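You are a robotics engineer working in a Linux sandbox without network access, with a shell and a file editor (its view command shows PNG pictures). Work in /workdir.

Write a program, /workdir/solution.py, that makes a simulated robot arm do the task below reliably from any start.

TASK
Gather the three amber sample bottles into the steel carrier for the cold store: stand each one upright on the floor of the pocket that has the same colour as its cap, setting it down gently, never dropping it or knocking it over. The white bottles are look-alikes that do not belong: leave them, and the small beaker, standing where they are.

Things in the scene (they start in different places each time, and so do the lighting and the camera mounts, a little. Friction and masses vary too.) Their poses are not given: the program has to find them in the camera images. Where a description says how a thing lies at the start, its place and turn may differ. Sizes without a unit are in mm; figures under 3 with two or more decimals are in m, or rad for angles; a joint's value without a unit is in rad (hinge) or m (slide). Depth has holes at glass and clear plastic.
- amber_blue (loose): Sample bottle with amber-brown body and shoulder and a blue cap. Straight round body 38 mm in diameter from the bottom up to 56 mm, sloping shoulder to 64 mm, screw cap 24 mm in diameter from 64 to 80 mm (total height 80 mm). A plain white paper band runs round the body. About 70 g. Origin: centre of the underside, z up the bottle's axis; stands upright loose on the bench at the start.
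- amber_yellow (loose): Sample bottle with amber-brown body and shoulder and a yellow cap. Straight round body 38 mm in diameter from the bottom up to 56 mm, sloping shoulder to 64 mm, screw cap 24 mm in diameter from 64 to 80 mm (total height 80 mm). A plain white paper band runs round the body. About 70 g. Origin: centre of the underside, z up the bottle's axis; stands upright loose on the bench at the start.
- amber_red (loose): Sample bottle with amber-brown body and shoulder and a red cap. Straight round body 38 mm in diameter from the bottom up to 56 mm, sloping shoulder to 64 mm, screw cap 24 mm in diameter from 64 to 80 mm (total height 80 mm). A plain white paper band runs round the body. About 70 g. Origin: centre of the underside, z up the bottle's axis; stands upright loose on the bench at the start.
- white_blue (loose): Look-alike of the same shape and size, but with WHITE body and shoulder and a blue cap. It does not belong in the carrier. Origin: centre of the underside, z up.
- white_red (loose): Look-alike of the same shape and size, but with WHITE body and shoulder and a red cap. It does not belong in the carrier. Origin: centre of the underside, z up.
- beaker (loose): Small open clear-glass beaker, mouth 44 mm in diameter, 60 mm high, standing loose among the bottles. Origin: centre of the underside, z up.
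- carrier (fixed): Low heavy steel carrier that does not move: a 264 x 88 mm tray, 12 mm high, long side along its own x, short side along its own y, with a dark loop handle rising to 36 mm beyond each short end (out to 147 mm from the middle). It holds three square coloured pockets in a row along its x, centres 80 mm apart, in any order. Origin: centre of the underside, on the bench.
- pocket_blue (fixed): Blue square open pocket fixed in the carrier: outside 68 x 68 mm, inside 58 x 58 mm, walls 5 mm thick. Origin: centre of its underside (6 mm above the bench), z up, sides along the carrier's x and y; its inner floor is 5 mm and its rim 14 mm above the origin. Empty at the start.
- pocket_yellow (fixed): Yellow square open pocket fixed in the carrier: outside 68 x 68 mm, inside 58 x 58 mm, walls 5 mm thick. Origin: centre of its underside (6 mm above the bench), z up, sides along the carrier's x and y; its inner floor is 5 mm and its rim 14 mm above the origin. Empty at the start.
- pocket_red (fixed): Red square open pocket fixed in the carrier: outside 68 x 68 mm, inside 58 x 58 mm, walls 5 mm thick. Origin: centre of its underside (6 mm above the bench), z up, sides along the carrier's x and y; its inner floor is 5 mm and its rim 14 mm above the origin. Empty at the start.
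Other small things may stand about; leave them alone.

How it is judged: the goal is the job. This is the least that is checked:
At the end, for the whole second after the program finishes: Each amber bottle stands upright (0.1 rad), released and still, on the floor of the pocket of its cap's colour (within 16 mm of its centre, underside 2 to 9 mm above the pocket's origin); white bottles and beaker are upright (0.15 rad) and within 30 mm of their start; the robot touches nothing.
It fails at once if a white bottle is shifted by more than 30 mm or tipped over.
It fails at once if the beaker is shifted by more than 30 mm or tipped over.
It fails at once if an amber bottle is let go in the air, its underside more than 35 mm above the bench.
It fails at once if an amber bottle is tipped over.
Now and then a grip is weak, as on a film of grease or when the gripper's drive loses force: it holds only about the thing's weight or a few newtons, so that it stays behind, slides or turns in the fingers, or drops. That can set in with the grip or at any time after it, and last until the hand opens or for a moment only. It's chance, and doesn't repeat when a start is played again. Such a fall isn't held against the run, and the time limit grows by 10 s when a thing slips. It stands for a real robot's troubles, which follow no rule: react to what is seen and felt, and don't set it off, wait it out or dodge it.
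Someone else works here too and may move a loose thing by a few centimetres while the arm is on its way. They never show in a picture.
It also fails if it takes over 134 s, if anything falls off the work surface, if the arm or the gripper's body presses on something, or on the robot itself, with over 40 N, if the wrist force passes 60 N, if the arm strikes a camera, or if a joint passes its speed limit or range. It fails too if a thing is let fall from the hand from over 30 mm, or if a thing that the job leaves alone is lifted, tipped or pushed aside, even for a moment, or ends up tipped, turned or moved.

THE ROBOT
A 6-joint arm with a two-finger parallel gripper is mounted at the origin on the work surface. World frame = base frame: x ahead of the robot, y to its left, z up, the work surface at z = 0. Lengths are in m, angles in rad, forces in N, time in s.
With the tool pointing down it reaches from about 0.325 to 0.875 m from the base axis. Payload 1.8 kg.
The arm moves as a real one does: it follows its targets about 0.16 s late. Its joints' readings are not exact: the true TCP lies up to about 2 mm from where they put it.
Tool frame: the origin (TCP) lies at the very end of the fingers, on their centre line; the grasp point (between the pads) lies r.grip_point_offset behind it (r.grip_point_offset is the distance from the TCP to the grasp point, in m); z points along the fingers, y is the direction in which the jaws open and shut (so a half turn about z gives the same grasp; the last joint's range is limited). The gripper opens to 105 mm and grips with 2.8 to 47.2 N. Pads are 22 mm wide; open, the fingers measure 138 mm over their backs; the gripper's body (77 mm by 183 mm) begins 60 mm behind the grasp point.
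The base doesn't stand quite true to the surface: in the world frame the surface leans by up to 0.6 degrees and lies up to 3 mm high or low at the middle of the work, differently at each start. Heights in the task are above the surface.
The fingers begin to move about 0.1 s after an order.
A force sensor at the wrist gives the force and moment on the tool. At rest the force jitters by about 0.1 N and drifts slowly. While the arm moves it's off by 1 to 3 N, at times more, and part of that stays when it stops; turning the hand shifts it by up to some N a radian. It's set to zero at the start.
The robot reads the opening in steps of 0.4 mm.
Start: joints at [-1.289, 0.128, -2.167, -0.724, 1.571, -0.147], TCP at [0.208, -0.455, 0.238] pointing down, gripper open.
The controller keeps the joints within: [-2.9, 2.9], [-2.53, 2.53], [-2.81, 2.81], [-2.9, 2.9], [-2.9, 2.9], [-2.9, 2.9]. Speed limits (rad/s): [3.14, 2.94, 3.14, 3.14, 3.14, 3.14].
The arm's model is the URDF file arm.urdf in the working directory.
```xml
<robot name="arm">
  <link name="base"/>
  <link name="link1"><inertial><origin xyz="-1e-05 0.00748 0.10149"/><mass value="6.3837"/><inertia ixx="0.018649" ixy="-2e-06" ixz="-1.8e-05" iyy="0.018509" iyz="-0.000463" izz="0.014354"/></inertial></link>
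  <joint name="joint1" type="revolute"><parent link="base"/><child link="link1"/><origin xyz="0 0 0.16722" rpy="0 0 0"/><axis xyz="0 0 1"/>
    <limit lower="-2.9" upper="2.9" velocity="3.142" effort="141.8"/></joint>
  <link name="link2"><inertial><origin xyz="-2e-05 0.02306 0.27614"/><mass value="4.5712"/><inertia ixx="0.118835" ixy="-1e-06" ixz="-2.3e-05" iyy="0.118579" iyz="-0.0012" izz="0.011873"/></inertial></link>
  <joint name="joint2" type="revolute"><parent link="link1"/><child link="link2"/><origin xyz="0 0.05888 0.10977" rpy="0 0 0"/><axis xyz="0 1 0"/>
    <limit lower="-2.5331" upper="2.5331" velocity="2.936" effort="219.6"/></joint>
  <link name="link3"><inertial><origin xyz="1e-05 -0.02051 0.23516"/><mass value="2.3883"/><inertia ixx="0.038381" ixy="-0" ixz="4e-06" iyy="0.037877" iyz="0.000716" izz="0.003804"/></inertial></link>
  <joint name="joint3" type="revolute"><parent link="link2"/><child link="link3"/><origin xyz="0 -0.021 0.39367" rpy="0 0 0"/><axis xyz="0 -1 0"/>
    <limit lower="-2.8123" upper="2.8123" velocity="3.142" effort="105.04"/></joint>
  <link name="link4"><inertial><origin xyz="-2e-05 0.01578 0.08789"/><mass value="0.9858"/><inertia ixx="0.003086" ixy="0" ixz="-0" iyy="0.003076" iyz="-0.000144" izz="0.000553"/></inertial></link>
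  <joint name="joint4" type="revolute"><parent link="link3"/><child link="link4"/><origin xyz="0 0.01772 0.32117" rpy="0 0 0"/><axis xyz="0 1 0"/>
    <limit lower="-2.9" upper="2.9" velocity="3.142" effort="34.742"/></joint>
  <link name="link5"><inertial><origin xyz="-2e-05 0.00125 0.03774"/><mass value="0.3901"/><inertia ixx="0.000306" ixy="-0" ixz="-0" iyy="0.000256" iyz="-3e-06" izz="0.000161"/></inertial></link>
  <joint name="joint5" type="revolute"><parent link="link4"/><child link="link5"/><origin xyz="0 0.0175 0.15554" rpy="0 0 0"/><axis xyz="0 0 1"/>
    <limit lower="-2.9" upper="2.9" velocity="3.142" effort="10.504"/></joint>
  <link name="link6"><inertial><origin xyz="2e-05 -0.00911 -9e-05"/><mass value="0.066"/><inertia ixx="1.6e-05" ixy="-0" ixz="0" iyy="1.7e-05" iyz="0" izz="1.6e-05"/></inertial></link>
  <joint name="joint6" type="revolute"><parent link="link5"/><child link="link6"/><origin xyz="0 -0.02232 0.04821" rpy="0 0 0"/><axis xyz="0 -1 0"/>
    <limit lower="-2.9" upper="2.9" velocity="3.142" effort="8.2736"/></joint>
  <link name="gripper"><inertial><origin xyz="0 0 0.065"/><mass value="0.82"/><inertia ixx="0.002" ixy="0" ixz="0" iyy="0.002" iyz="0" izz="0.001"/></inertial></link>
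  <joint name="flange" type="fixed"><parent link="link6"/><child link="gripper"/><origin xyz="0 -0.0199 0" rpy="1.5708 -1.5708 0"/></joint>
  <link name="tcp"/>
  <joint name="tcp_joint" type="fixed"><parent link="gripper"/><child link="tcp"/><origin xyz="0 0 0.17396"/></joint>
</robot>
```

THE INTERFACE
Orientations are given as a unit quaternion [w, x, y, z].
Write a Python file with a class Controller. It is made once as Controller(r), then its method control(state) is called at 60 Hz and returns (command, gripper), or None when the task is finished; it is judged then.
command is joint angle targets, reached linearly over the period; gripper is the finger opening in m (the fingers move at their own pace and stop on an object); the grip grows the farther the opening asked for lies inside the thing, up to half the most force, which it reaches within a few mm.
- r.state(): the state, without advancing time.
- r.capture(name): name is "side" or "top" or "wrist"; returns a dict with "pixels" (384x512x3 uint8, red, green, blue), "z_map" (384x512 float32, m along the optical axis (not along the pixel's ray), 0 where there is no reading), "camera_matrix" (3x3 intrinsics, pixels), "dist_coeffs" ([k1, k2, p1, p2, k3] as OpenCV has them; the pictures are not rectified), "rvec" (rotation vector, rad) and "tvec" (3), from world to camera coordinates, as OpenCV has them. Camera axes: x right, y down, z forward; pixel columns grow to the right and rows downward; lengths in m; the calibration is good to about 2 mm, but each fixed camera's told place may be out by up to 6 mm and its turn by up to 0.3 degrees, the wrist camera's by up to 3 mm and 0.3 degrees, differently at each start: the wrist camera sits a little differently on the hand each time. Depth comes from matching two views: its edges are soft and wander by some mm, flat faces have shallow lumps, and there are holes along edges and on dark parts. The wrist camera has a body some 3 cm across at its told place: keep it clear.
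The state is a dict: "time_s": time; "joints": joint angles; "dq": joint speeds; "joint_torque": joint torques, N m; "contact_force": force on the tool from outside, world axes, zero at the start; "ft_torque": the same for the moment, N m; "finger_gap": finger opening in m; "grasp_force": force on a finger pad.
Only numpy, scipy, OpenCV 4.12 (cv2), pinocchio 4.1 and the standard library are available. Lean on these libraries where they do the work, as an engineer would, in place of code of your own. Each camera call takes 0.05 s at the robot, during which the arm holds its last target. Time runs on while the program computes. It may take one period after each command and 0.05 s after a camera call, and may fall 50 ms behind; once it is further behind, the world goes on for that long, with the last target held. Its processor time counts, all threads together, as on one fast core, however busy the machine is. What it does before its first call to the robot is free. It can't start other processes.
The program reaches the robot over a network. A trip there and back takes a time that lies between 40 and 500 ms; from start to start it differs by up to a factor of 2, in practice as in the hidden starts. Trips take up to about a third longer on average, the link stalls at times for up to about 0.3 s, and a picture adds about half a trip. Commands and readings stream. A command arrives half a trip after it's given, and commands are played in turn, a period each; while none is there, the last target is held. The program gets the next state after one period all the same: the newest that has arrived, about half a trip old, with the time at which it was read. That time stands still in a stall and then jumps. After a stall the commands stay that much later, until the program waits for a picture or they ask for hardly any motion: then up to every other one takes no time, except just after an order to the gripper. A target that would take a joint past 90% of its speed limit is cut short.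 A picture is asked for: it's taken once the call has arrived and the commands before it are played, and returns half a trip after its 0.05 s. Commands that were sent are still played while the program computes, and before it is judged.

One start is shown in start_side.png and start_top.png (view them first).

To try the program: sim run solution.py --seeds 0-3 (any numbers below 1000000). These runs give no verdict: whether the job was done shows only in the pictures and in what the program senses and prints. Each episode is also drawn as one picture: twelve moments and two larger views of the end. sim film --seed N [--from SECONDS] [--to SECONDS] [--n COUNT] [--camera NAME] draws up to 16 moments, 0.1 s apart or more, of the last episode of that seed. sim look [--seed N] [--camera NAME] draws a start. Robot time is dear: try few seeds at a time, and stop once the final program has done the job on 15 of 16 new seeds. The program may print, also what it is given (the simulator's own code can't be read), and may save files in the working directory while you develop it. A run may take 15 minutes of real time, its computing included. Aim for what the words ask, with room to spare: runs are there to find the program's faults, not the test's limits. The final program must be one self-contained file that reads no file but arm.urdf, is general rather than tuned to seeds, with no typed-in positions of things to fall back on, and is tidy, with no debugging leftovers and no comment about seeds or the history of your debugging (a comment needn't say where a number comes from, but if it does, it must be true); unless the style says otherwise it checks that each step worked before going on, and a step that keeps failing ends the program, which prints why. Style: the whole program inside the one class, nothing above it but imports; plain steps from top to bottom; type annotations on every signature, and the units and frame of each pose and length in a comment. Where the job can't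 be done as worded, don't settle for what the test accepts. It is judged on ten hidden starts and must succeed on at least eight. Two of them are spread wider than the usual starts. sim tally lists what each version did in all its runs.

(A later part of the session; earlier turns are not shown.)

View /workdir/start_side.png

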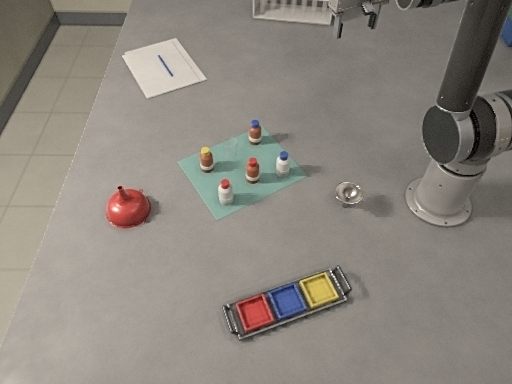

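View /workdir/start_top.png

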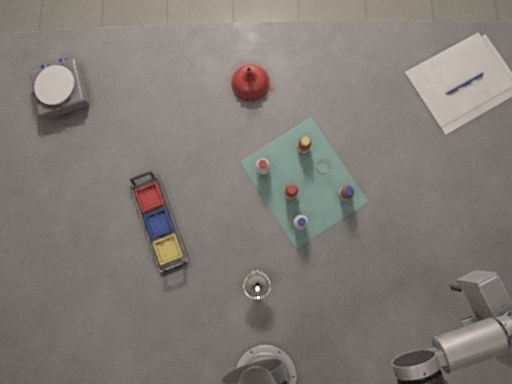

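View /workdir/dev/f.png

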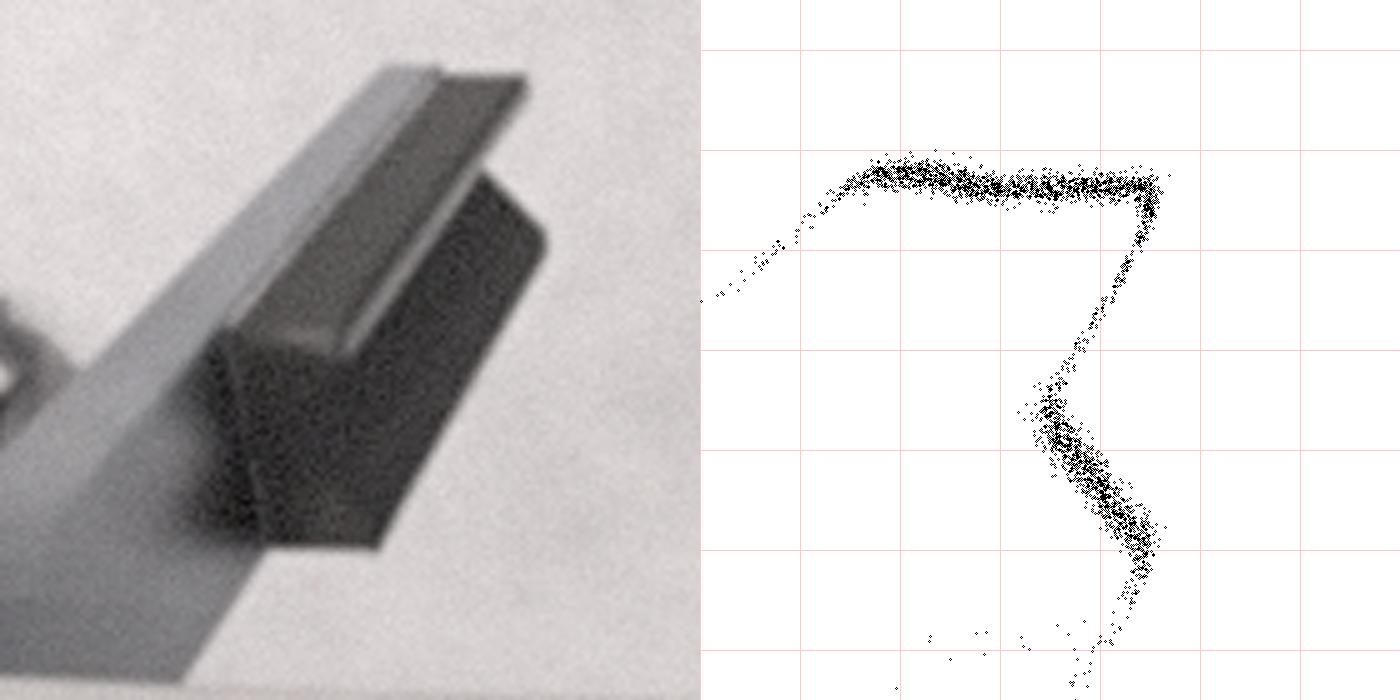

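```bash
cd /workdir; cat > dev/s.py <<'E'
import pickle,cv2,numpy as np,glob
from scipy import ndimage
np.set_printoptions(precision=1,suppress=True,linewidth=160)
for k,fn in enumerate(sorted(glob.glob('dev/data/p*.pkl'))):
    caps,log=pickle.load(open(fn,'rb'))
    for c in (caps[0],caps[1],caps[3],caps[4]):
        R=cv2.Rodrigues(c['rvec'])[0]; t=np.ravel(c['tvec'])
        v,u=np.mgrid[:384,:512]
        xy=cv2.undistortPoints(np.dstack([u,v]).astype(float).reshape(-1,1,2),c['camera_matrix'],c['dist_coeffs']).reshape(384,512,2)
        P=(np.dstack([xy,np.ones((384,512))])*c['z_map'][...,None]-t)@R
        A=np.dstack([P[...,:2],np.ones((384,512))]); ok=(c['z_map']>0)
        s=ok&(abs(P[...,2])<.02)
        for th in (.008,.005,.004):
            pl=np.linalg.lstsq(A[s],P[s][:,2],rcond=None)[0]; h=P[...,2]-A@pl; s=ok&(abs(h)<th)
        s=ok&(abs(h)<.012)
        print(c['name'],'plane',pl*1e3,'z@.6',(pl@[.6,0,1]*1e3).round(1),'sd',(h[s].std()*1e3).round(2))
        hsv=cv2.cvtColor(c['pixels'],cv2.COLOR_RGB2HSV).astype(int); hsv[...,0]=(hsv[...,0]+20)%180-20
        lab,n=ndimage.label(ok&(h>.035)&(h<.115))
        for i in range(1,n+1):
            m=lab==i
            if m.sum()<60 or hsv[m][:,1].max()<90: continue
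            top=np.percentile(h[m],95); cap=m&(h>top-.006); body=m&(h<top-.02)&(h>top-.04)
            if body.any(): print('  ',m.sum(),'top',(top*1e3).round(1),P[cap].mean(0)*1e3,np.median(hsv[cap],0),np.median(hsv[body],0))
        m=ok&(h>.006)&(h<.026)&(hsv[...,1]>90)
        for lo,hi in((-12,5),(15,35),(100,125)):
            mm=m&(hsv[...,0]>lo)&(hsv[...,0]<hi)
            if mm.any(): print('   low',mm.sum(),np.percentile(hsv[mm],[5,50,95],axis=0).T.ravel())
E
python3 dev/s.py
```

```text
top plane [-10.6   3.2   3.3] z@.6 -3.1 sd 2.98
   2339 top 69.4 [822.4 622.9  63.3] [ 16.  24. 166.] [ 8. 11. 89.]
   669 top 72.2 [842.2  44.8  70.4] [  1. 151. 109.] [  1. 142. 145.]
   133 top 78.0 [ 735.9 -115.7   71.4] [112.  95. 141.] [ 43.  14. 131.]
   128 top 78.9 [675.   15.5  73.5] [  2. 120. 159.] [ 21.  23. 145.]
   146 top 78.7 [ 651.5 -148.5   72.9] [114.  95. 147.] [ 9. 72. 87.]
   122 top 77.1 [596.9 -29.4  72.3] [ 24.   94.  201.5] [ 13.  90. 103.]
   137 top 80.4 [497.9 -38.8  76.4] [  2. 134. 171.] [  7.  99. 107.]
   low 792 [  1.    1.    2.   97.6 132.  159.   78.  139.  173. ]
   low 425 [ 24.   24.   25.   95.  106.  125.   89.8 171.  187. ]
   low 464 [113.  113.  114.   95.2 118.  136.   93.2 137.  153. ]
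side plane [-10.7  -2.3   5.6] z@.6 -0.9 sd 2.88
   167 top 78.6 [ 655.7 -153.2   75.9] [115.5  38.  224.5] [  9. 121. 103.]
   186 top 77.1 [ 743.3 -119.6   74.3] [114.  44. 218.] [ 46.  21. 127.]
   209 top 76.9 [506.7 -42.6  75.9] [  2.  103.  203.5] [  9. 108.  93.]
   180 top 77.5 [602.1 -33.3  75.2] [ 25.  87. 231.] [ 10. 122.  97.]
   178 top 79.3 [684.1  17.3  75.6] [  2.   97.5 181.5] [ 32.  27. 126.]
   681 top 71.4 [843.8  36.2  71.5] [  1.  167.  105.5] [  1. 147. 156.]
   low 921 [  1.   1.   2. 104. 133. 194.  74. 138. 211.]
   low 604 [ 25.   25.   26.   95.  115.  169.7  78.2 190.  216. ]
   low 562 [112.  113.  113.   97.  116.  185.8  60.  156.  190. ]
wrist plane [-9.5  1.5  5.4] z@.6 -0.3 sd 2.35
   1273 top 80.4 [ 743.7 -120.6   77.3] [112. 115. 156.] [ 60.   8. 113.]
   1167 top 80.2 [683.7  10.5  77.8] [  0. 126. 169.] [ 35.   9. 179.]
   1175 top 80.0 [ 658.9 -152.4   77.8] [113. 116. 158.] [ 8. 52. 88.]
   998 top 80.2 [602.7 -35.9  78.6] [ 26. 110. 193.] [  8.  94. 129.]
   1058 top 80.0 [507.9 -42.7  79.3] [  0. 141. 160.] [  7. 104. 126.]
   low 3790 [ -1.    0.    0.  103.  145.  166.   86.  138.5 162. ]
   low 1758 [ 24.   26.   26.   94.  114.  133.  102.  170.  190.1]
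   low 1559 [113.  113.  113.  106.  130.  159.1  83.9 128.  151. ]
wrist plane [-12.2   2.3   7.8] z@.6 0.5 sd 2.09
   3159 top 80.4 [ 743.7 -120.3   77.8] [113. 113. 158.] [ 53.   8. 104.]
   2913 top 80.0 [684.2  10.1  78.5] [  0. 143. 168.] [ 34.  10. 183.]
   2953 top 79.9 [ 659.2 -152.5   78.2] [113. 123. 153.] [ 7. 68. 82.]
   2581 top 79.4 [603.8 -35.9  78.7] [ 26. 117. 187.] [  7. 109. 121.]
   low 4642 [ -1.   0.   0. 105. 146. 166.  81. 114. 134.]
   low 685 [ 21.  25.  26.  94. 112. 136.  78. 139. 174.]
   low 457 [111.  113.  113.   96.8 126.  146.   61.  108.  142. ]
top plane [ 4.   6.9 -0.3] z@.6 2.1 sd 2.99
   644 top 70.8 [847.7  36.5  78.6] [  1. 166.  96.] [  1. 145. 144.]
   147 top 80.2 [687.8  88.8  81.8] [ 20.   98.  196.5] [11.  99.5 87. ]
   145 top 83.3 [616.  145.8  84.4] [  2. 128. 151.] [  8. 104.  90.]
   137 top 80.0 [595.3   3.1  80.6] [  1.  111.  141.5] [  8.  15. 125.]
   136 top 79.3 [527.1  54.6  79.5] [115.  93. 123.] [107.5   7.5 123.5]
   143 top 82.0 [468.6 115.3  82.2] [120.  82. 122.] [ 4. 58. 83.]
   low 779 [ -1.   1.   2.  99. 133. 156.  73. 126. 162.]
   low 554 [ 19.   21.   21.   93.  116.  135.4  80.  167.  188. ]
   low 455 [114. 114. 115.  96. 122. 146.  80. 124. 140.]
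side plane [ 5.2  8.1 -3.8] z@.6 -0.7 sd 2.86
   637 top 72.6 [850.8  43.   78.1] [  2.  166.5 111.5] [  2. 150. 165.]
   178 top 76.1 [601.1  13.3  73.6] [  2. 137. 157.] [ 51.  15. 143.]
   225 top 79.8 [527.2  66.2  77.8] [111. 124. 147.] [ 45.  16. 145.]
   215 top 77.2 [690.8  97.2  76.1] [ 23. 119. 214.] [ 11.  114.5 104.5]
   195 top 77.9 [470.7 124.6  75.5] [113. 115. 148.] [ 10. 116. 111.]
   225 top 77.1 [621.4 157.7  76.5] [  2.  140.5 163.5] [ 10. 115.  98.]
   low 715 [  0.    1.    2.  103.  155.  187.3  80.  123.  182. ]
   low 458 [ 22.   23.   23.   97.  139.  168.   75.7 176.  205. ]
   low 385 [112.  112.  113.   98.4 145.  178.8  84.  138.  161. ]
wrist plane [ 2.6  4.5 -3.3] z@.6 -1.7 sd 2.42
   840 top 79.9 [674.6  87.3  77.6] [ 21. 120. 193.] [  8. 113.  84.]
   1185 top 80.5 [611.9 146.6  78.1] [  0. 138. 153.] [  7. 108. 124.]
   1217 top 80.4 [591.2   2.3  77.4] [  0. 136. 150.] [ 10.  11. 152.]
   999 top 80.3 [522.1  55.1  77.3] [114. 129. 140.] [  9.   8. 194.]
   1078 top 80.4 [460.9 113.2  77.6] [114. 123. 139.] [  7. 107. 139.]
   low 1686 [ -1.    0.    0.  108.  142.  152.   79.2 130.  146. ]
   low 2961 [ 20.  21.  21.  95. 121. 145.  91. 165. 188.]
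   low 3200 [114. 114. 115. 102. 128. 157.  65. 117. 131.]
wrist plane [ 1.5  4.3 -1.8] z@.6 -0.9 sd 1.85
   2264 top 80.3 [675.4  88.2  78.8] [ 21. 122. 185.] [  7. 117.  76.]
   2859 top 80.2 [612.5 146.6  78.9] [  0. 137. 142.] [  7. 118. 131.]
   3154 top 80.1 [591.7   3.3  78.1] [  0. 139. 142.] [  9.  11. 163.]
   2741 top 80.1 [521.9  55.8  78.1] [113. 135. 129.] [  9.   9. 187.]
   2564 top 79.9 [461.7 114.7  78. ] [113. 133. 129.] [  7. 128. 134.]
   low 2984 [ 21.  21.  22. 102. 123. 137.  99. 154. 172.]
   low 50 [114.  115.  116.   93.  112.5 123.   68.   77.5  87.5]
```

```bash
cd /workdir; cat > solution.py <<'E'
from collections.abc import Callable, Generator
from typing import Any

import cv2
import numpy as np
import pinocchio as pin
from scipy import ndimage, sparse, spatial


class Controller:
    """Stands each amber bottle in the carrier's pocket of its cap's colour.

    A bottle is gripped from above and carried just over the bench, round the
    other things, so that it has no height to fall from. One that slips is set
    down and gripped anew.

    Lengths are in m, angles in rad, forces in N and times in s. Positions are in
    the world frame unless said otherwise; a thing's position is the centre of its
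    underside. The tool always points down, and its yaw is the angle about the
    world's z from the world's x to the tool's x.
    """

    # A step of the job yields one (joint targets, finger opening) per period.
    Step = Generator[tuple[np.ndarray, float], None, Any]

    RATE = 60  # Hz
    TRIES = 5
    HUES = {"red": 0.0, "yellow": 46.0, "blue": 226.0}  # degrees

    # The things' sizes, m.
    BOTTLE_HEIGHT = 0.080
    BOTTLE_RADIUS = 0.019
    CAP_RADIUS = 0.012
    BEAKER_HEIGHT = 0.060
    BEAKER_RADIUS = 0.022
    POCKET_WIDTH = 0.068
    POCKET_PITCH = 0.080
    POCKET_DEPTH = 0.009  # from the floor up to the rim
    POCKET_FLOOR = 0.011  # above the bench
    CARRIER_HALF = np.array([0.147, 0.044])  # along the carrier's own x and y

    # The hand, m.
    REACH = (0.335, 0.865)  # of the TCP from the base axis
    OPEN_GAP = 0.056
    SQUEEZE_GAP = 0.026
    HELD_GAP = 0.034  # a bottle sinks into the pads' grooves

    # Heights, m.
    GRIP_HEIGHT = 0.018  # TCP above the bottle's underside
    HOVER_HEIGHT = 0.110  # TCP above the bottle's underside
    SURVEY_HEIGHT = 0.300  # TCP, world z
    CARRY_HEIGHT = 0.015  # bottle's underside above the bench
    CROSS_HEIGHT = 0.026  # the same, over the pocket's rim
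    OVER_HEIGHT = 0.100  # the same, over other bottles

    # Room between the hand, with its bottle, and other things, m.
    LEAST_ROOM = 0.006
    AMPLE_ROOM = 0.025

    # Speeds of the TCP, m/s.
    TRAVEL_SPEED = 0.40
    CARRY_SPEED = 0.12
    NEAR_SPEED = 0.08
    CROSS_SPEED = 0.04
    TOUCH_SPEED = 0.003
    JOINT_SPEED = 1.6  # rad/s

    def __init__(self, r: Any) -> None:
        self.robot = r
        self.model = pin.buildModelFromUrdf("arm.urdf")
        self.data = self.model.createData()
        self.frame = self.model.getFrameId("tcp")
        self.state = r.state()

        # What was last commanded.
        self.joints = np.array(self.state["joints"])  # rad
        pose = self.tool_pose(self.joints)
        self.tcp = pose.translation.copy()  # m, world
        self.yaw = float(np.arctan2(pose.rotation[1, 0], pose.rotation[0, 0]))  # rad
        self.gap = self.OPEN_GAP  # m

        # What was last seen, all in m in the world frame.
        self.rays: dict[str, np.ndarray] = {}  # but these: per pixel, camera frame, z = 1
        self.bench = np.zeros(3)  # plane: z = bench . (x, y, 1)
        self.things: dict[str, np.ndarray] = {}  # bottles and beaker
        self.pockets: dict[str, np.ndarray] = {}  # centres of the floors
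        self.clutter = np.zeros((0, 3))  # x, y, height above the bench of all else

        self.steps = self.job()

    def control(self, state: dict) -> tuple[np.ndarray, float] | None:
        self.state = state
        try:
            return next(self.steps, None)
        except RuntimeError as reason:
            self.say(f"Stopped: {reason}.")
            return None

    def say(self, text: str) -> None:
        print(f"{self.state['time_s']:6.1f} s  {text}")

    # ------------------------------------------------------------------ the job

    def job(self) -> Step:
        self.scan_bench()
        yield from self.measure_pockets()
        for _ in range(self.TRIES):
            while waiting := [colour for colour in self.HUES if not self.is_home(colour)]:
                yield from self.survey([spot for name, spot in self.things.items()
                                        if self.carrier_distance(spot[:2]) > 0] or None)
                yield from self.deliver(min(waiting, key=self.way_to_go))
            seen = yield from self.survey(list(self.pockets.values()))
            if all(f"amber_{colour}" in seen and self.is_home(colour) for colour in self.HUES):
                self.say("All three amber bottles stand in their pockets.")
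                return
        raise RuntimeError("the last look does not show all three bottles in their pockets")

    def scan_bench(self) -> None:
        """Finds everything roughly with the fixed cameras."""
        for _ in range(self.TRIES):
            self.things |= self.find_things(self.take_view("side"))
            view = self.take_view("top")
            self.things |= self.find_things(view)
            self.pockets |= self.find_pockets(view)
            wanted = {f"amber_{colour}" for colour in self.HUES} | {"beaker"}
            if wanted <= set(self.things) and len(self.pockets) == len(self.HUES):
                self.clutter = self.find_clutter(view)
                return
        raise RuntimeError(f"found only {sorted(self.things)} and the pockets {sorted(self.pockets)}")

    def measure_pockets(self) -> Step:
        """Averages wrist views from opposite sides, which cancels the camera's sideways error."""
        middle = np.mean(list(self.pockets.values()), axis=0)  # m, world
        views = []
        for turn in (-np.pi / 2, np.pi / 2):
            yield from self.move_to_view(middle, np.arctan2(middle[1], middle[0]) + turn, 0.22)
            for _ in range(self.TRIES):
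                found = self.find_pockets(self.take_view("wrist"))
                if len(found) == len(self.HUES):
                    break
            else:
                raise RuntimeError("the wrist camera does not find the three pockets")
            views.append(found)
        self.pockets = {colour: (views[0][colour] + views[1][colour]) / 2 for colour in self.HUES}

    def survey(self, spots: list[np.ndarray]) -> Step:
        """Looks down on the spots (m, world) from high up; returns the things seen."""
        middle = (np.min(spots, axis=0) + np.max(spots, axis=0)) / 2  # m, world
        yield from self.move_to_view(middle, np.arctan2(middle[1], middle[0]), self.SURVEY_HEIGHT)
        return self.look()

    def deliver(self, colour: str) -> Step:
        name = f"amber_{colour}"
        for _ in range(self.TRIES):
            yield from self.hover(colour)
            if (yield from self.grip(name)):
                yield from self.carry(colour)
                yield from self.set_down(name)
            yield from self.let_go()
            if name in self.look() and self.is_home(colour):
                miss = np.linalg.norm((self.things[name] - self.pockets[colour])[:2])  # m
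                self.say(f"{name} stands in its pocket, {1000 * miss:.0f} mm off centre.")
                return
        raise RuntimeError(f"{name} is not in its pocket after {self.TRIES} tries")

    def hover(self, colour: str) -> Step:
        """Brings the open hand over the bottle, following it if it has been moved."""
        name = f"amber_{colour}"
        for _ in range(self.TRIES):
            spot = self.things[name]  # m, world
            yield from self.move([spot + [0, 0, self.HOVER_HEIGHT]], self.TRAVEL_SPEED,
                                 self.choose_yaw(colour))
            if name not in self.look():
                self.say(f"{name} is not under the hand; looking for it.")
                yield from self.survey([spot])
            elif np.linalg.norm(self.things[name] - spot) > 0.010:
                self.say(f"{name} has moved; following it.")
            elif self.room(self.things[name][:2], self.yaw, self.OPEN_GAP, name) > 0.002:
                return
        raise RuntimeError(f"{name} is not to be seen standing with room for the fingers round it")

    def grip(self, name: str) -> Step:
        """Lowers the fingers round the bottle and closes them; returns whether it is held."""
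        spot = self.things[name]  # m, world
        yield from self.move([spot + [0, 0, self.HOVER_HEIGHT - 0.015], spot + [0, 0, self.GRIP_HEIGHT]],
                             self.NEAR_SPEED, alarm=self.bump_alarm())
        if name not in self.look() or np.linalg.norm(self.offset_in_hand(name)) > 0.008:
            self.say(f"{name} is not between the fingers.")
            return False
        yield from self.set_fingers(self.SQUEEZE_GAP)
        if abs(self.state["finger_gap"] - self.HELD_GAP) > 0.003:
            self.say(f"The fingers did not close on {name}'s body.")
            return False
        return True

    def carry(self, colour: str) -> Step:
        """Takes the held bottle to just over its pocket's floor, or stops where it slips."""
        name = f"amber_{colour}"
        start, pocket = self.things[name], self.pockets[colour]  # m, world
        hold = self.tcp - start  # from the bottle's underside to the TCP; m, world
        hold[:2] = 0
        route, height = self.plan_route(colour)

        # The gate is the route's last point at which the bottle is clear of the carrier.
        clear = np.flatnonzero(self.carrier_distance(route) > self.BOTTLE_RADIUS + 0.006)
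        gate = clear[-1] if len(clear) else 0
        bench_at_start = start[2] if len(clear) else pocket[2] - self.POCKET_FLOOR  # m, world z
        bench = np.linspace(bench_at_start, pocket[2] - self.POCKET_FLOOR, len(route))  # m, world z
        ground = np.column_stack([route, bench]) + hold  # TCP with the bottle on the bench; m, world
        low = ground + [0, 0, height if len(clear) else max(height, self.CROSS_HEIGHT)]
        high = ground + [0, 0, max(height, self.CROSS_HEIGHT)]

        legs = [(low[:1], self.NEAR_SPEED),
                (np.vstack([low[:gate + 1], high[gate]]), self.CARRY_SPEED),
                (high[gate:], self.CROSS_SPEED)]
        for points, speed in legs:
            arrived = yield from self.move(points, speed, alarm=self.slip_alarm())
            if name not in self.look():
                self.say(f"{name} is no longer upright in the hand.")
                return
            slid = self.tcp[2] - hold[2] - self.things[name][2]  # m, down along the fingers
            if not arrived or slid > 0.003:
                self.say(f"{name} is not held firmly (slid {1000 * slid:.0f} mm); setting it down.")
                break

        # A bottle cannot be left on the rim: it goes on if it clears the rim, else back to the gate.
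        if self.carrier_distance(self.tcp[:2]) < self.BOTTLE_RADIUS:
            clears = self.things[name][2] > pocket[2] + self.POCKET_DEPTH - 0.002
            inside = np.linalg.norm((self.tcp - pocket)[:2]) < 0.025
            goal = high[-1 if clears or inside else gate]  # m, world
            if np.linalg.norm(goal - self.tcp) > 0.001:
                yield from self.move([goal], self.CROSS_SPEED)
                self.look()

    def set_down(self, name: str) -> Step:
        """Lowers the bottle, for the last millimetres very slowly, until it is felt to touch."""
        support = self.bench @ [*self.tcp[:2], 1]  # m, world z
        if self.carrier_distance(self.tcp[:2]) == 0:
            support = min(self.pockets.values(), key=lambda floor: np.linalg.norm(floor - self.tcp))[2]
        air = self.things[name][2] - support  # m, under the bottle
        touch = self.tcp - [0, 0, max(air, 0)]  # TCP at touchdown; m, world
        if air > 0.0025:
            yield from self.move([touch + [0, 0, 0.002]], self.CROSS_SPEED, alarm=self.bump_alarm())
        at_rest = self.state["contact_force"][2]
        yield from self.move([touch - [0, 0, 0.003]], self.TOUCH_SPEED,
                             alarm=lambda: self.state["contact_force"][2] - at_rest > 1.5)

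    def let_go(self) -> Step:
        """Opens the fingers and raises them clear of the bottles."""
        yield from self.set_fingers(self.OPEN_GAP)
        top = self.bench @ [*self.tcp[:2], 1] + self.POCKET_FLOOR + self.HOVER_HEIGHT  # m, world z
        yield from self.move([[*self.tcp[:2], top]], self.CARRY_SPEED)

    # ------------------------------------------------------------------- checks

    def is_home(self, colour: str) -> bool:
        offset = self.things[f"amber_{colour}"] - self.pockets[colour]  # m, world
        return bool(np.linalg.norm(offset[:2]) < 0.013 and abs(offset[2]) < 0.004)

    def way_to_go(self, colour: str) -> float:
        """From the bottle to its pocket, m."""
        return float(np.linalg.norm(self.things[f"amber_{colour}"] - self.pockets[colour]))

    def offset_in_hand(self, name: str) -> np.ndarray:
        """Of the bottle from where a good grip has it; m, world."""
        return self.things[name] + [0, 0, self.GRIP_HEIGHT] - self.tcp

    def bump_alarm(self) -> Callable[[], bool]:
        """A test for the hand having run into something since now."""
        force = np.array(self.state["contact_force"])
        return lambda: bool(np.linalg.norm(self.state["contact_force"] - force) > 9.0)

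    def slip_alarm(self) -> Callable[[], bool]:
        """A test for the grip having given way, or the hand having bumped, since now."""
        gap, bumped = self.state["finger_gap"], self.bump_alarm()
        return lambda: (abs(self.state["finger_gap"] - gap) > 0.001
                        or self.state["grasp_force"] < 6.0 or bumped())

    # ----------------------------------------------------------------- planning

    def carrier_axes(self) -> tuple[np.ndarray, np.ndarray]:
        """The carrier's middle (m, world x and y) and its own x and y axes as rows."""
        centres = np.array(list(self.pockets.values()))[:, :2]
        middle = centres.mean(axis=0)
        return middle, np.linalg.svd(centres - middle)[2]

    def carrier_distance(self, points: np.ndarray) -> np.ndarray:
        """From points (m, world x and y) to the carrier's outline, 0 inside it; m."""
        middle, axes = self.carrier_axes()
        beyond = np.abs((points - middle) @ axes.T) - self.CARRIER_HALF
        return np.linalg.norm(np.maximum(beyond, 0), axis=-1)

    def room(self, points: np.ndarray, yaw: float, gap: float, name: str) -> np.ndarray:
        """Room (m) round the lowered hand and the bottle `name` at points (m, world x and y)."""
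        middle, axes = self.carrier_axes()
        handles = [middle + [x, y] @ axes for x in (-0.140, 0.140) for y in np.linspace(-0.04, 0.04, 9)]
        others = [spot[:2] for other, spot in self.things.items() if other != name]
        tall = self.clutter[self.clutter[:, 2] > 0.070]

        # The hand's parts as discs: x, y, radius in m, in the tool frame.
        finger = gap / 2 + 0.008
        lower = [(0, 0, self.BOTTLE_RADIUS), (0, finger, 0.014), (0, -finger, 0.014)]
        upper = [(0, 0, 0.049), (0, 0.061, 0.049), (0, -0.061, 0.049), (0.083, 0, 0.025)]

        # Each kind of obstacle: centres, radius with an allowance for error, parts it can meet.
        room = np.full(points.shape[:-1], 0.1)
        to_world = self.tool_down(yaw)[:2, :2]
        for centres, size, parts in ((others, self.BEAKER_RADIUS, lower), (handles, 0.008, lower),
                                     (self.clutter[:, :2], 0.008, lower), (tall[:, :2], 0.008, upper)):
            if len(centres):
                tree = spatial.KDTree(centres)
                for x, y, radius in parts:
                    distance = tree.query(points + to_world @ [x, y], distance_upper_bound=0.12)[0]
                    room = np.minimum(room, distance - radius - size)
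        return room

    def choose_yaw(self, colour: str) -> float:
        """The yaw (rad) that leaves the open fingers most room at the bottle and at its pocket."""
        name = f"amber_{colour}"
        ends = np.array([self.things[name][:2], self.pockets[colour][:2]])  # m, world
        outward = np.arctan2(*ends.mean(axis=0)[::-1])  # rad

        def merit(yaw: float) -> float:
            room = np.minimum(self.room(ends, yaw, self.OPEN_GAP, name), self.AMPLE_ROOM)
            return 2 * room.min() + room[0] - 0.001 * abs(yaw - outward)

        return float(max(outward + np.linspace(-np.pi / 2, np.pi / 2, 19), key=merit))

    def plan_route(self, colour: str) -> tuple[np.ndarray, float]:
        """The held bottle's route to its pocket (m, world x and y) and its height above the bench (m)."""
        name = f"amber_{colour}"
        start, goal = self.tcp[:2], self.pockets[colour][:2]  # m, world
        cell = 0.007  # m
        first = np.ceil((start - np.minimum(start, goal) + 0.22) / cell).astype(int)
        last = first + np.round((goal - start) / cell).astype(int)
        shape = np.maximum(first, last) + int(0.22 / cell)
        grid = start + cell * (np.moveaxis(np.indices(shape), 0, -1) - first)  # m, world

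        # A cell costs more near things and over the carrier, and is barred if too near.
        room = self.room(grid, self.yaw, self.HELD_GAP, name)
        cost = 1 + 2 * (self.AMPLE_ROOM / np.maximum(room, 0.002)) ** 2
        cost += 8 * (self.carrier_distance(grid) < self.BOTTLE_RADIUS + 0.012)
        radius = np.linalg.norm(grid, axis=-1)
        cost += 100 * ((radius < self.REACH[0]) | (radius > self.REACH[1]))
        cost[room < min(self.LEAST_ROOM, room[tuple(first)], room[tuple(last)])] = np.inf

        index = np.arange(cost.size).reshape(cost.shape)
        pairs = [(index[1:], index[:-1], 1), (index[:, 1:], index[:, :-1], 1),
                 (index[1:, 1:], index[:-1, :-1], 2 ** 0.5), (index[1:, :-1], index[:-1, 1:], 2 ** 0.5)]
        graph = sum(sparse.coo_array((length * (cost.flat[a] + cost.flat[b]).ravel(), (a.ravel(), b.ravel())),
                                     shape=(cost.size, cost.size)) for a, b, length in pairs)
        total, before = sparse.csgraph.dijkstra(graph, directed=False, indices=index[tuple(last)],
                                                return_predecessors=True)
        cells = [index[tuple(first)]]
        if np.isinf(total[cells[0]]):
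            self.say(f"{name} is hemmed in; carrying it over the other things.")
            return np.linspace(start, goal, 60), self.OVER_HEIGHT
        while before[cells[-1]] >= 0:
            cells.append(before[cells[-1]])
        route = ndimage.gaussian_filter1d(grid.reshape(-1, 2)[cells], 1.5, axis=0, mode="nearest")
        return np.vstack([start, route[1:-1], goal]), self.CARRY_HEIGHT

    # ------------------------------------------------------------------- seeing

    def look(self) -> dict[str, np.ndarray]:
        """Updates the bench and the things from the wrist camera; returns the things seen."""
        view = self.take_view("wrist")
        seen = self.find_things(view)
        self.things |= seen
        self.bench = view["bench"]
        return seen

    def take_view(self, camera: str) -> dict[str, np.ndarray]:
        """A picture with each pixel's point (m, world) and its height above the bench (m)."""
        shot = self.robot.capture(camera)
        depth = cv2.medianBlur(shot["z_map"], 3)  # m, along the optical axis
        if camera not in self.rays:
            pixels = np.dstack(np.indices(depth.shape)[::-1]).astype(float).reshape(-1, 1, 2)
            flat = cv2.undistortPoints(pixels, shot["camera_matrix"], shot["dist_coeffs"])
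            self.rays[camera] = np.dstack([flat.reshape(*depth.shape, 2), np.ones(depth.shape)])
        to_camera = cv2.Rodrigues(shot["rvec"])[0]
        eye = -np.ravel(shot["tvec"]) @ to_camera  # m, world
        rays = self.rays[camera] @ to_camera  # world
        points = eye + rays * depth[..., None]  # m, world

        # Points at depth edges float between near and far, and the hand is not of the scene.
        step = cv2.morphologyEx(depth, cv2.MORPH_GRADIENT, np.ones((3, 3)))
        valid = (depth > 0) & (step < 0.04 * depth)
        if camera == "wrist":
            x, y, z = np.moveaxis((points - self.tcp) @ self.tool_down(self.yaw), -1, 0)  # m, tool
            outside_pad = np.abs(y) - self.state["finger_gap"] / 2
            valid &= (z > -0.072) | ((np.hypot(x, y) < 0.018) & (z > -0.080))
            valid &= (np.abs(x) > 0.018) | (z > 0.004) | (np.abs(outside_pad - 0.009) > 0.012)

        sample = points[::4, ::4][valid[::4, ::4]]
        terms = np.column_stack([sample[:, :2], np.ones(len(sample))])
        bench = np.zeros(3)  # plane: z = bench . (x, y, 1)
        for band in (0.020, 0.008, 0.004, 0.004):
            near = np.abs(sample[:, 2] - terms @ bench) < band
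            bench = np.linalg.lstsq(terms[near], sample[near, 2], rcond=None)[0]
        height = np.where(valid, points[..., 2] - points[..., :2] @ bench[:2] - bench[2], np.nan)
        return {"rgb": shot["pixels"], "eye": eye, "rays": rays, "points": points, "height": height,
                "bench": bench, "holes": shot["z_map"] == 0}

    @staticmethod
    def blobs(mask: np.ndarray, least: int) -> list[tuple[np.ndarray, np.ndarray]]:
        """Rows and columns of each connected patch of at least `least` pixels."""
        labels = ndimage.label(mask)[0]
        return [blob for blob in ndimage.value_indices(labels, ignore_value=0).values() if len(blob[0]) >= least]

    @staticmethod
    def outline_area(points: np.ndarray) -> float:
        """Area (m^2) of the convex hull of points (m, world x and y)."""
        return cv2.contourArea(cv2.convexHull((1000 * points).astype(np.float32, order="C"))) / 1e6

    def has_colour(self, rgb: np.ndarray, colour: str) -> np.ndarray:
        """Which pixels of an image show that cap or pocket colour."""
        hue, saturation, _ = cv2.split(cv2.cvtColor(rgb, cv2.COLOR_RGB2HSV))
        return (np.abs((2.0 * hue - self.HUES[colour] + 180) % 360 - 180) < 22) & (saturation > 60)

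    def find_things(self, view: dict[str, np.ndarray]) -> dict[str, np.ndarray]:
        """The upright bottles and the beaker, by name; m, world."""
        return self.find_bottles(view) | self.find_beaker(view)

    def find_bottles(self, view: dict[str, np.ndarray]) -> dict[str, np.ndarray]:
        """A bottle is a cap-sized level disc on a slim body; m, world."""
        points, height = view["points"], view["height"]
        raised = height > 0.025
        raised_points, raised_rgb = points[raised], view["rgb"][raised]
        found = {}
        for blob in self.blobs(height > 0.068, 15):
            level = points[blob][:, 2]
            disc = points[blob][level > np.percentile(level, 90) - 0.001 - 0.005 * view["eye"][2]]
            if not 0.5 < self.outline_area(disc[:, :2]) / (np.pi * self.CAP_RADIUS ** 2) < 1.7:
                continue
            top = np.append(disc[:, :2].mean(axis=0), np.median(disc[:, 2]))  # m, world
            out = np.linalg.norm(raised_points[:, :2] - top[:2], axis=1)  # m, from the axis
            down = top[2] - raised_points[:, 2]  # m, below the top
            cap = (out < 0.016) & (down < 0.012)
            body = (out < 0.024) & (down > 0.017) & (down < 0.045)
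            skirt = (out > 0.028) & (out < 0.038) & (down < 0.045)
            if not cap.any() or not body.any() or skirt.sum() > body.sum():
                continue
            shares = {colour: self.has_colour(raised_rgb[cap][None], colour).mean() for colour in self.HUES}
            colour = max(shares, key=shares.get)
            red, _, blue = raised_rgb[body].astype(float).T
            amber = np.percentile((red - blue) / (red + blue + 1), 75) > 0.14
            if shares[colour] > 0.1:
                found[f"{'amber' if amber else 'white'}_{colour}"] = top - [0, 0, self.BOTTLE_HEIGHT]
        return found

    def find_beaker(self, view: dict[str, np.ndarray]) -> dict[str, np.ndarray]:
        """The beaker is a hole in the depth as large as its outline would be; m, world."""
        holes = cv2.morphologyEx(view["holes"].astype(np.uint8), cv2.MORPH_CLOSE, np.ones((2, 2)))
        holes = cv2.morphologyEx(ndimage.binary_fill_holes(holes).astype(np.uint8), cv2.MORPH_OPEN, np.ones((7, 7)))
        eye = view["eye"]
        best, found = 0.25, {}
        for blob in self.blobs(holes, 100):
            rays = view["rays"][blob]
            outline = eye[:2] + rays[:, :2] * (self.BEAKER_HEIGHT / 2 - eye[2]) / rays[:, 2:]  # m, world
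            centre = outline.mean(axis=0)
            slant = np.linalg.norm(centre - eye[:2]) / (eye[2] - self.BEAKER_HEIGHT / 2)
            area = np.pi * self.BEAKER_RADIUS ** 2 + 2 * self.BEAKER_RADIUS * self.BEAKER_HEIGHT * slant
            misfit = abs(self.outline_area(outline) / area - 1)
            if misfit < best and np.mean(view["height"][blob] > 0.015) < 0.1 and np.linalg.norm(centre) < 1:
                best, found = misfit, {"beaker": np.append(centre, view["bench"] @ [*centre, 1])}
        return found

    def find_pockets(self, view: dict[str, np.ndarray]) -> dict[str, np.ndarray]:
        """The centres of the pockets' floors, by colour; m, world."""
        low = (view["height"] > 0.003) & (view["height"] < 0.028)
        found = {}
        for colour in self.HUES:
            mask = (low & self.has_colour(view["rgb"], colour)).astype(np.uint8)
            mask &= cv2.morphologyEx(cv2.morphologyEx(mask, cv2.MORPH_CLOSE, np.ones((3, 3))),
                                     cv2.MORPH_OPEN, np.ones((5, 5)))
            best = 0.012
            for blob in self.blobs(mask, 200):
                points = view["points"][blob]
                centre, sides, _ = cv2.minAreaRect(points[:, :2].astype(np.float32, order="C"))
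                floor = points[np.linalg.norm(points[:, :2] - centre, axis=1) < 0.018, 2]
                misfit = np.abs(np.subtract(sides, self.POCKET_WIDTH)).max()  # m
                if misfit < best and len(floor):
                    best, found[colour] = misfit, np.append(centre, np.median(floor))
        return found

    def find_clutter(self, view: dict[str, np.ndarray]) -> np.ndarray:
        """Points on all else that stands on the bench: world x, y and height above the bench, m."""
        raised = ndimage.binary_opening((view["height"] > 0.012) & (view["height"] < 0.2), np.ones((2, 2)))
        points = np.column_stack([view["points"][raised][:, :2], view["height"][raised]])
        known = spatial.KDTree([spot[:2] for spot in self.things.values()])
        return points[(known.query(points[:, :2])[0] > 0.040) & (self.carrier_distance(points[:, :2]) > 0.015)]

    # ------------------------------------------------------------------- moving

    @staticmethod
    def tool_down(yaw: float) -> np.ndarray:
        """Rotation from the tool frame to the world frame."""
        return pin.rpy.rpyToMatrix(np.pi, 0, yaw)

    def tool_pose(self, joints: np.ndarray) -> pin.SE3:
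        """The tool frame in the world frame, m."""
        pin.framesForwardKinematics(self.model, self.data, joints)
        return self.data.oMf[self.frame].copy()

    def solve_joints(self, tcp: np.ndarray, yaw: float, joints: np.ndarray) -> np.ndarray:
        """The joints (rad) near `joints` that put the TCP at `tcp` (m, world)."""
        goal = pin.SE3(self.tool_down(yaw), tcp)
        for _ in range(30):
            error = pin.log6(self.tool_pose(joints).actInv(goal)).vector
            if np.linalg.norm(error) < 1e-5 and np.all(np.abs(joints) < self.model.upperPositionLimit - 0.02):
                return joints
            jacobian = pin.computeFrameJacobian(self.model, self.data, joints, self.frame)
            joints = joints + np.linalg.lstsq(jacobian, error, rcond=1e-3)[0]
        raise RuntimeError(f"the arm cannot reach {tcp.round(3)}")

    def move_to_view(self, spot: np.ndarray, yaw: float, height: float) -> Step:
        """Puts the TCP at world z `height` (m), with spot (m, world) in clear view beyond the fingers."""
        place = spot[:2] - 0.030 * self.tool_down(yaw)[:2, 0]  # m, world
        radius = np.linalg.norm(place)
        place *= np.clip(radius, self.REACH[0] + 0.03, self.REACH[1] - 0.08) / radius
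        yield from self.move([[*place, height]], self.TRAVEL_SPEED, yaw)

    def move(self, points: Any, speed: float, yaw: float | None = None,
             alarm: Callable[[], bool] | None = None) -> Step:
        """Moves the TCP through points (m, world) and comes to rest; returns False if the alarm stopped it."""
        corners = np.vstack([self.tcp, points])
        along = np.append(0, np.cumsum(np.linalg.norm(np.diff(corners, axis=0), axis=1) + 1e-9))  # m
        knots = np.linspace(0, 1, 20 + int(along[-1] / 0.005))
        places = np.column_stack([np.interp(knots * along[-1], along, axis) for axis in corners.T])
        yaws = np.linspace(self.yaw, self.yaw if yaw is None else yaw, len(knots))
        path = [self.joints]
        for place, turn in zip(places[1:], yaws[1:]):
            path.append(self.solve_joints(place, turn, path[-1]))

        # An even pace, eased in and out.
        duration = max(along[-1] / speed, np.abs(np.diff(path, axis=0)).max() * len(knots) / self.JOINT_SPEED)
        ease = np.hanning(int(self.RATE * (0.25 + speed)))
        pace = np.convolve(np.ones(1 + int(duration * self.RATE)), ease)
        table = np.column_stack([path, places, yaws])
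        for share in np.cumsum(pace) / pace.sum():
            if alarm and alarm():
                yield from self.settle()
                return False
            row = np.array([np.interp(share, knots, column) for column in table.T])
            self.joints, self.tcp, self.yaw = row[:6], row[6:9], float(row[9])
            yield self.joints, self.gap
        yield from self.settle()
        return not (alarm and alarm())

    def settle(self) -> Step:
        """Holds the target until the arm is seen to rest on it."""
        for _ in range(2 * self.RATE):
            yield self.joints, self.gap
            if np.abs(self.state["joints"] - self.joints).max() < 0.001 and np.abs(self.state["dq"]).max() < 0.01:
                return
        if np.abs(self.state["joints"] - self.joints).max() > 0.02:
            raise RuntimeError("the arm does not get to its target")

    def set_fingers(self, gap: float) -> Step:
        """Orders an opening (m) and waits until the fingers have reached it or press on something."""
        closing = gap < self.gap
        self.gap = gap
        for _ in range(int(1.5 * self.RATE)):
            yield self.joints, self.gap
            if abs(self.state["finger_gap"] - gap) < 0.002 or (closing and self.state["grasp_force"] > 10):
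                break
        for _ in range(self.RATE // 6):
            yield self.joints, self.gap
        if not closing and self.state["finger_gap"] < gap - 0.005:
            raise RuntimeError("the fingers do not open")
E
cat > dev/off.py <<'E'
import pickle,glob,sys,time,numpy as np
sys.path.insert(0,'.')
from solution import Controller
np.set_printoptions(precision=1,suppress=True,linewidth=200)
class R:
    def state(s): return s.c['state']
    def capture(s,n): return s.c
for fn in sorted(glob.glob(sys.argv[1])):
    caps=pickle.load(open(fn,'rb'))[0]; print(fn)
    for i,c in enumerate(caps):
        r=R(); r.c=c; k=Controller(r); k.take_view(c['name']); t=time.process_time()
        v=k.take_view(c['name']); t1=time.process_time(); th=k.find_things(v); t2=time.process_time(); p=k.find_pockets(v)
        print(i,c['name'],f'{t1-t:.3f} {t2-t1:.3f}',{a:str(b*1e3) for a,b in sorted(th.items())},{a:str(b*1e3) for a,b in p.items()})
        if i==0:
            k.things=th;k.pockets=p; cl=k.find_clutter(v); 
            from scipy.cluster.hierarchy import fclusterdata
            cl=cl[np.linalg.norm(cl[:,:2],axis=1)<1.0]
            l=fclusterdata(cl[:,:2],.02,'distance')
            print('   clutter',[(str(cl[l==j,:2].mean(0)*1e3),int(cl[l==j,2].max()*1e3),int((l==j).sum())) for j in set(l)])
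E
python3 dev/off.py 'dev/data/p*.pkl'
```

```text
dev/data/p0_6595.pkl
0 top 0.007 0.009 {} {'yellow': '[524.9 137.6   6.2]', 'blue': '[451.7 101.   10.4]'}
Traceback (most recent call last):
  File "/workdir/dev/off.py", line 15, in <module>
    k.things=th;k.pockets=p; cl=k.find_clutter(v);
                                ~~~~~~~~~~~~~~^^^
  File "/workdir/solution.py", line 491, in find_clutter
    known = spatial.KDTree([spot[:2] for spot in self.things.values()])
  File "scipy/spatial/_ckdtree.pyx", line 556, in scipy.spatial._ckdtree.cKDTree.__init__
ValueError: data must be of shape (n, m), where there are n points of dimension m
```

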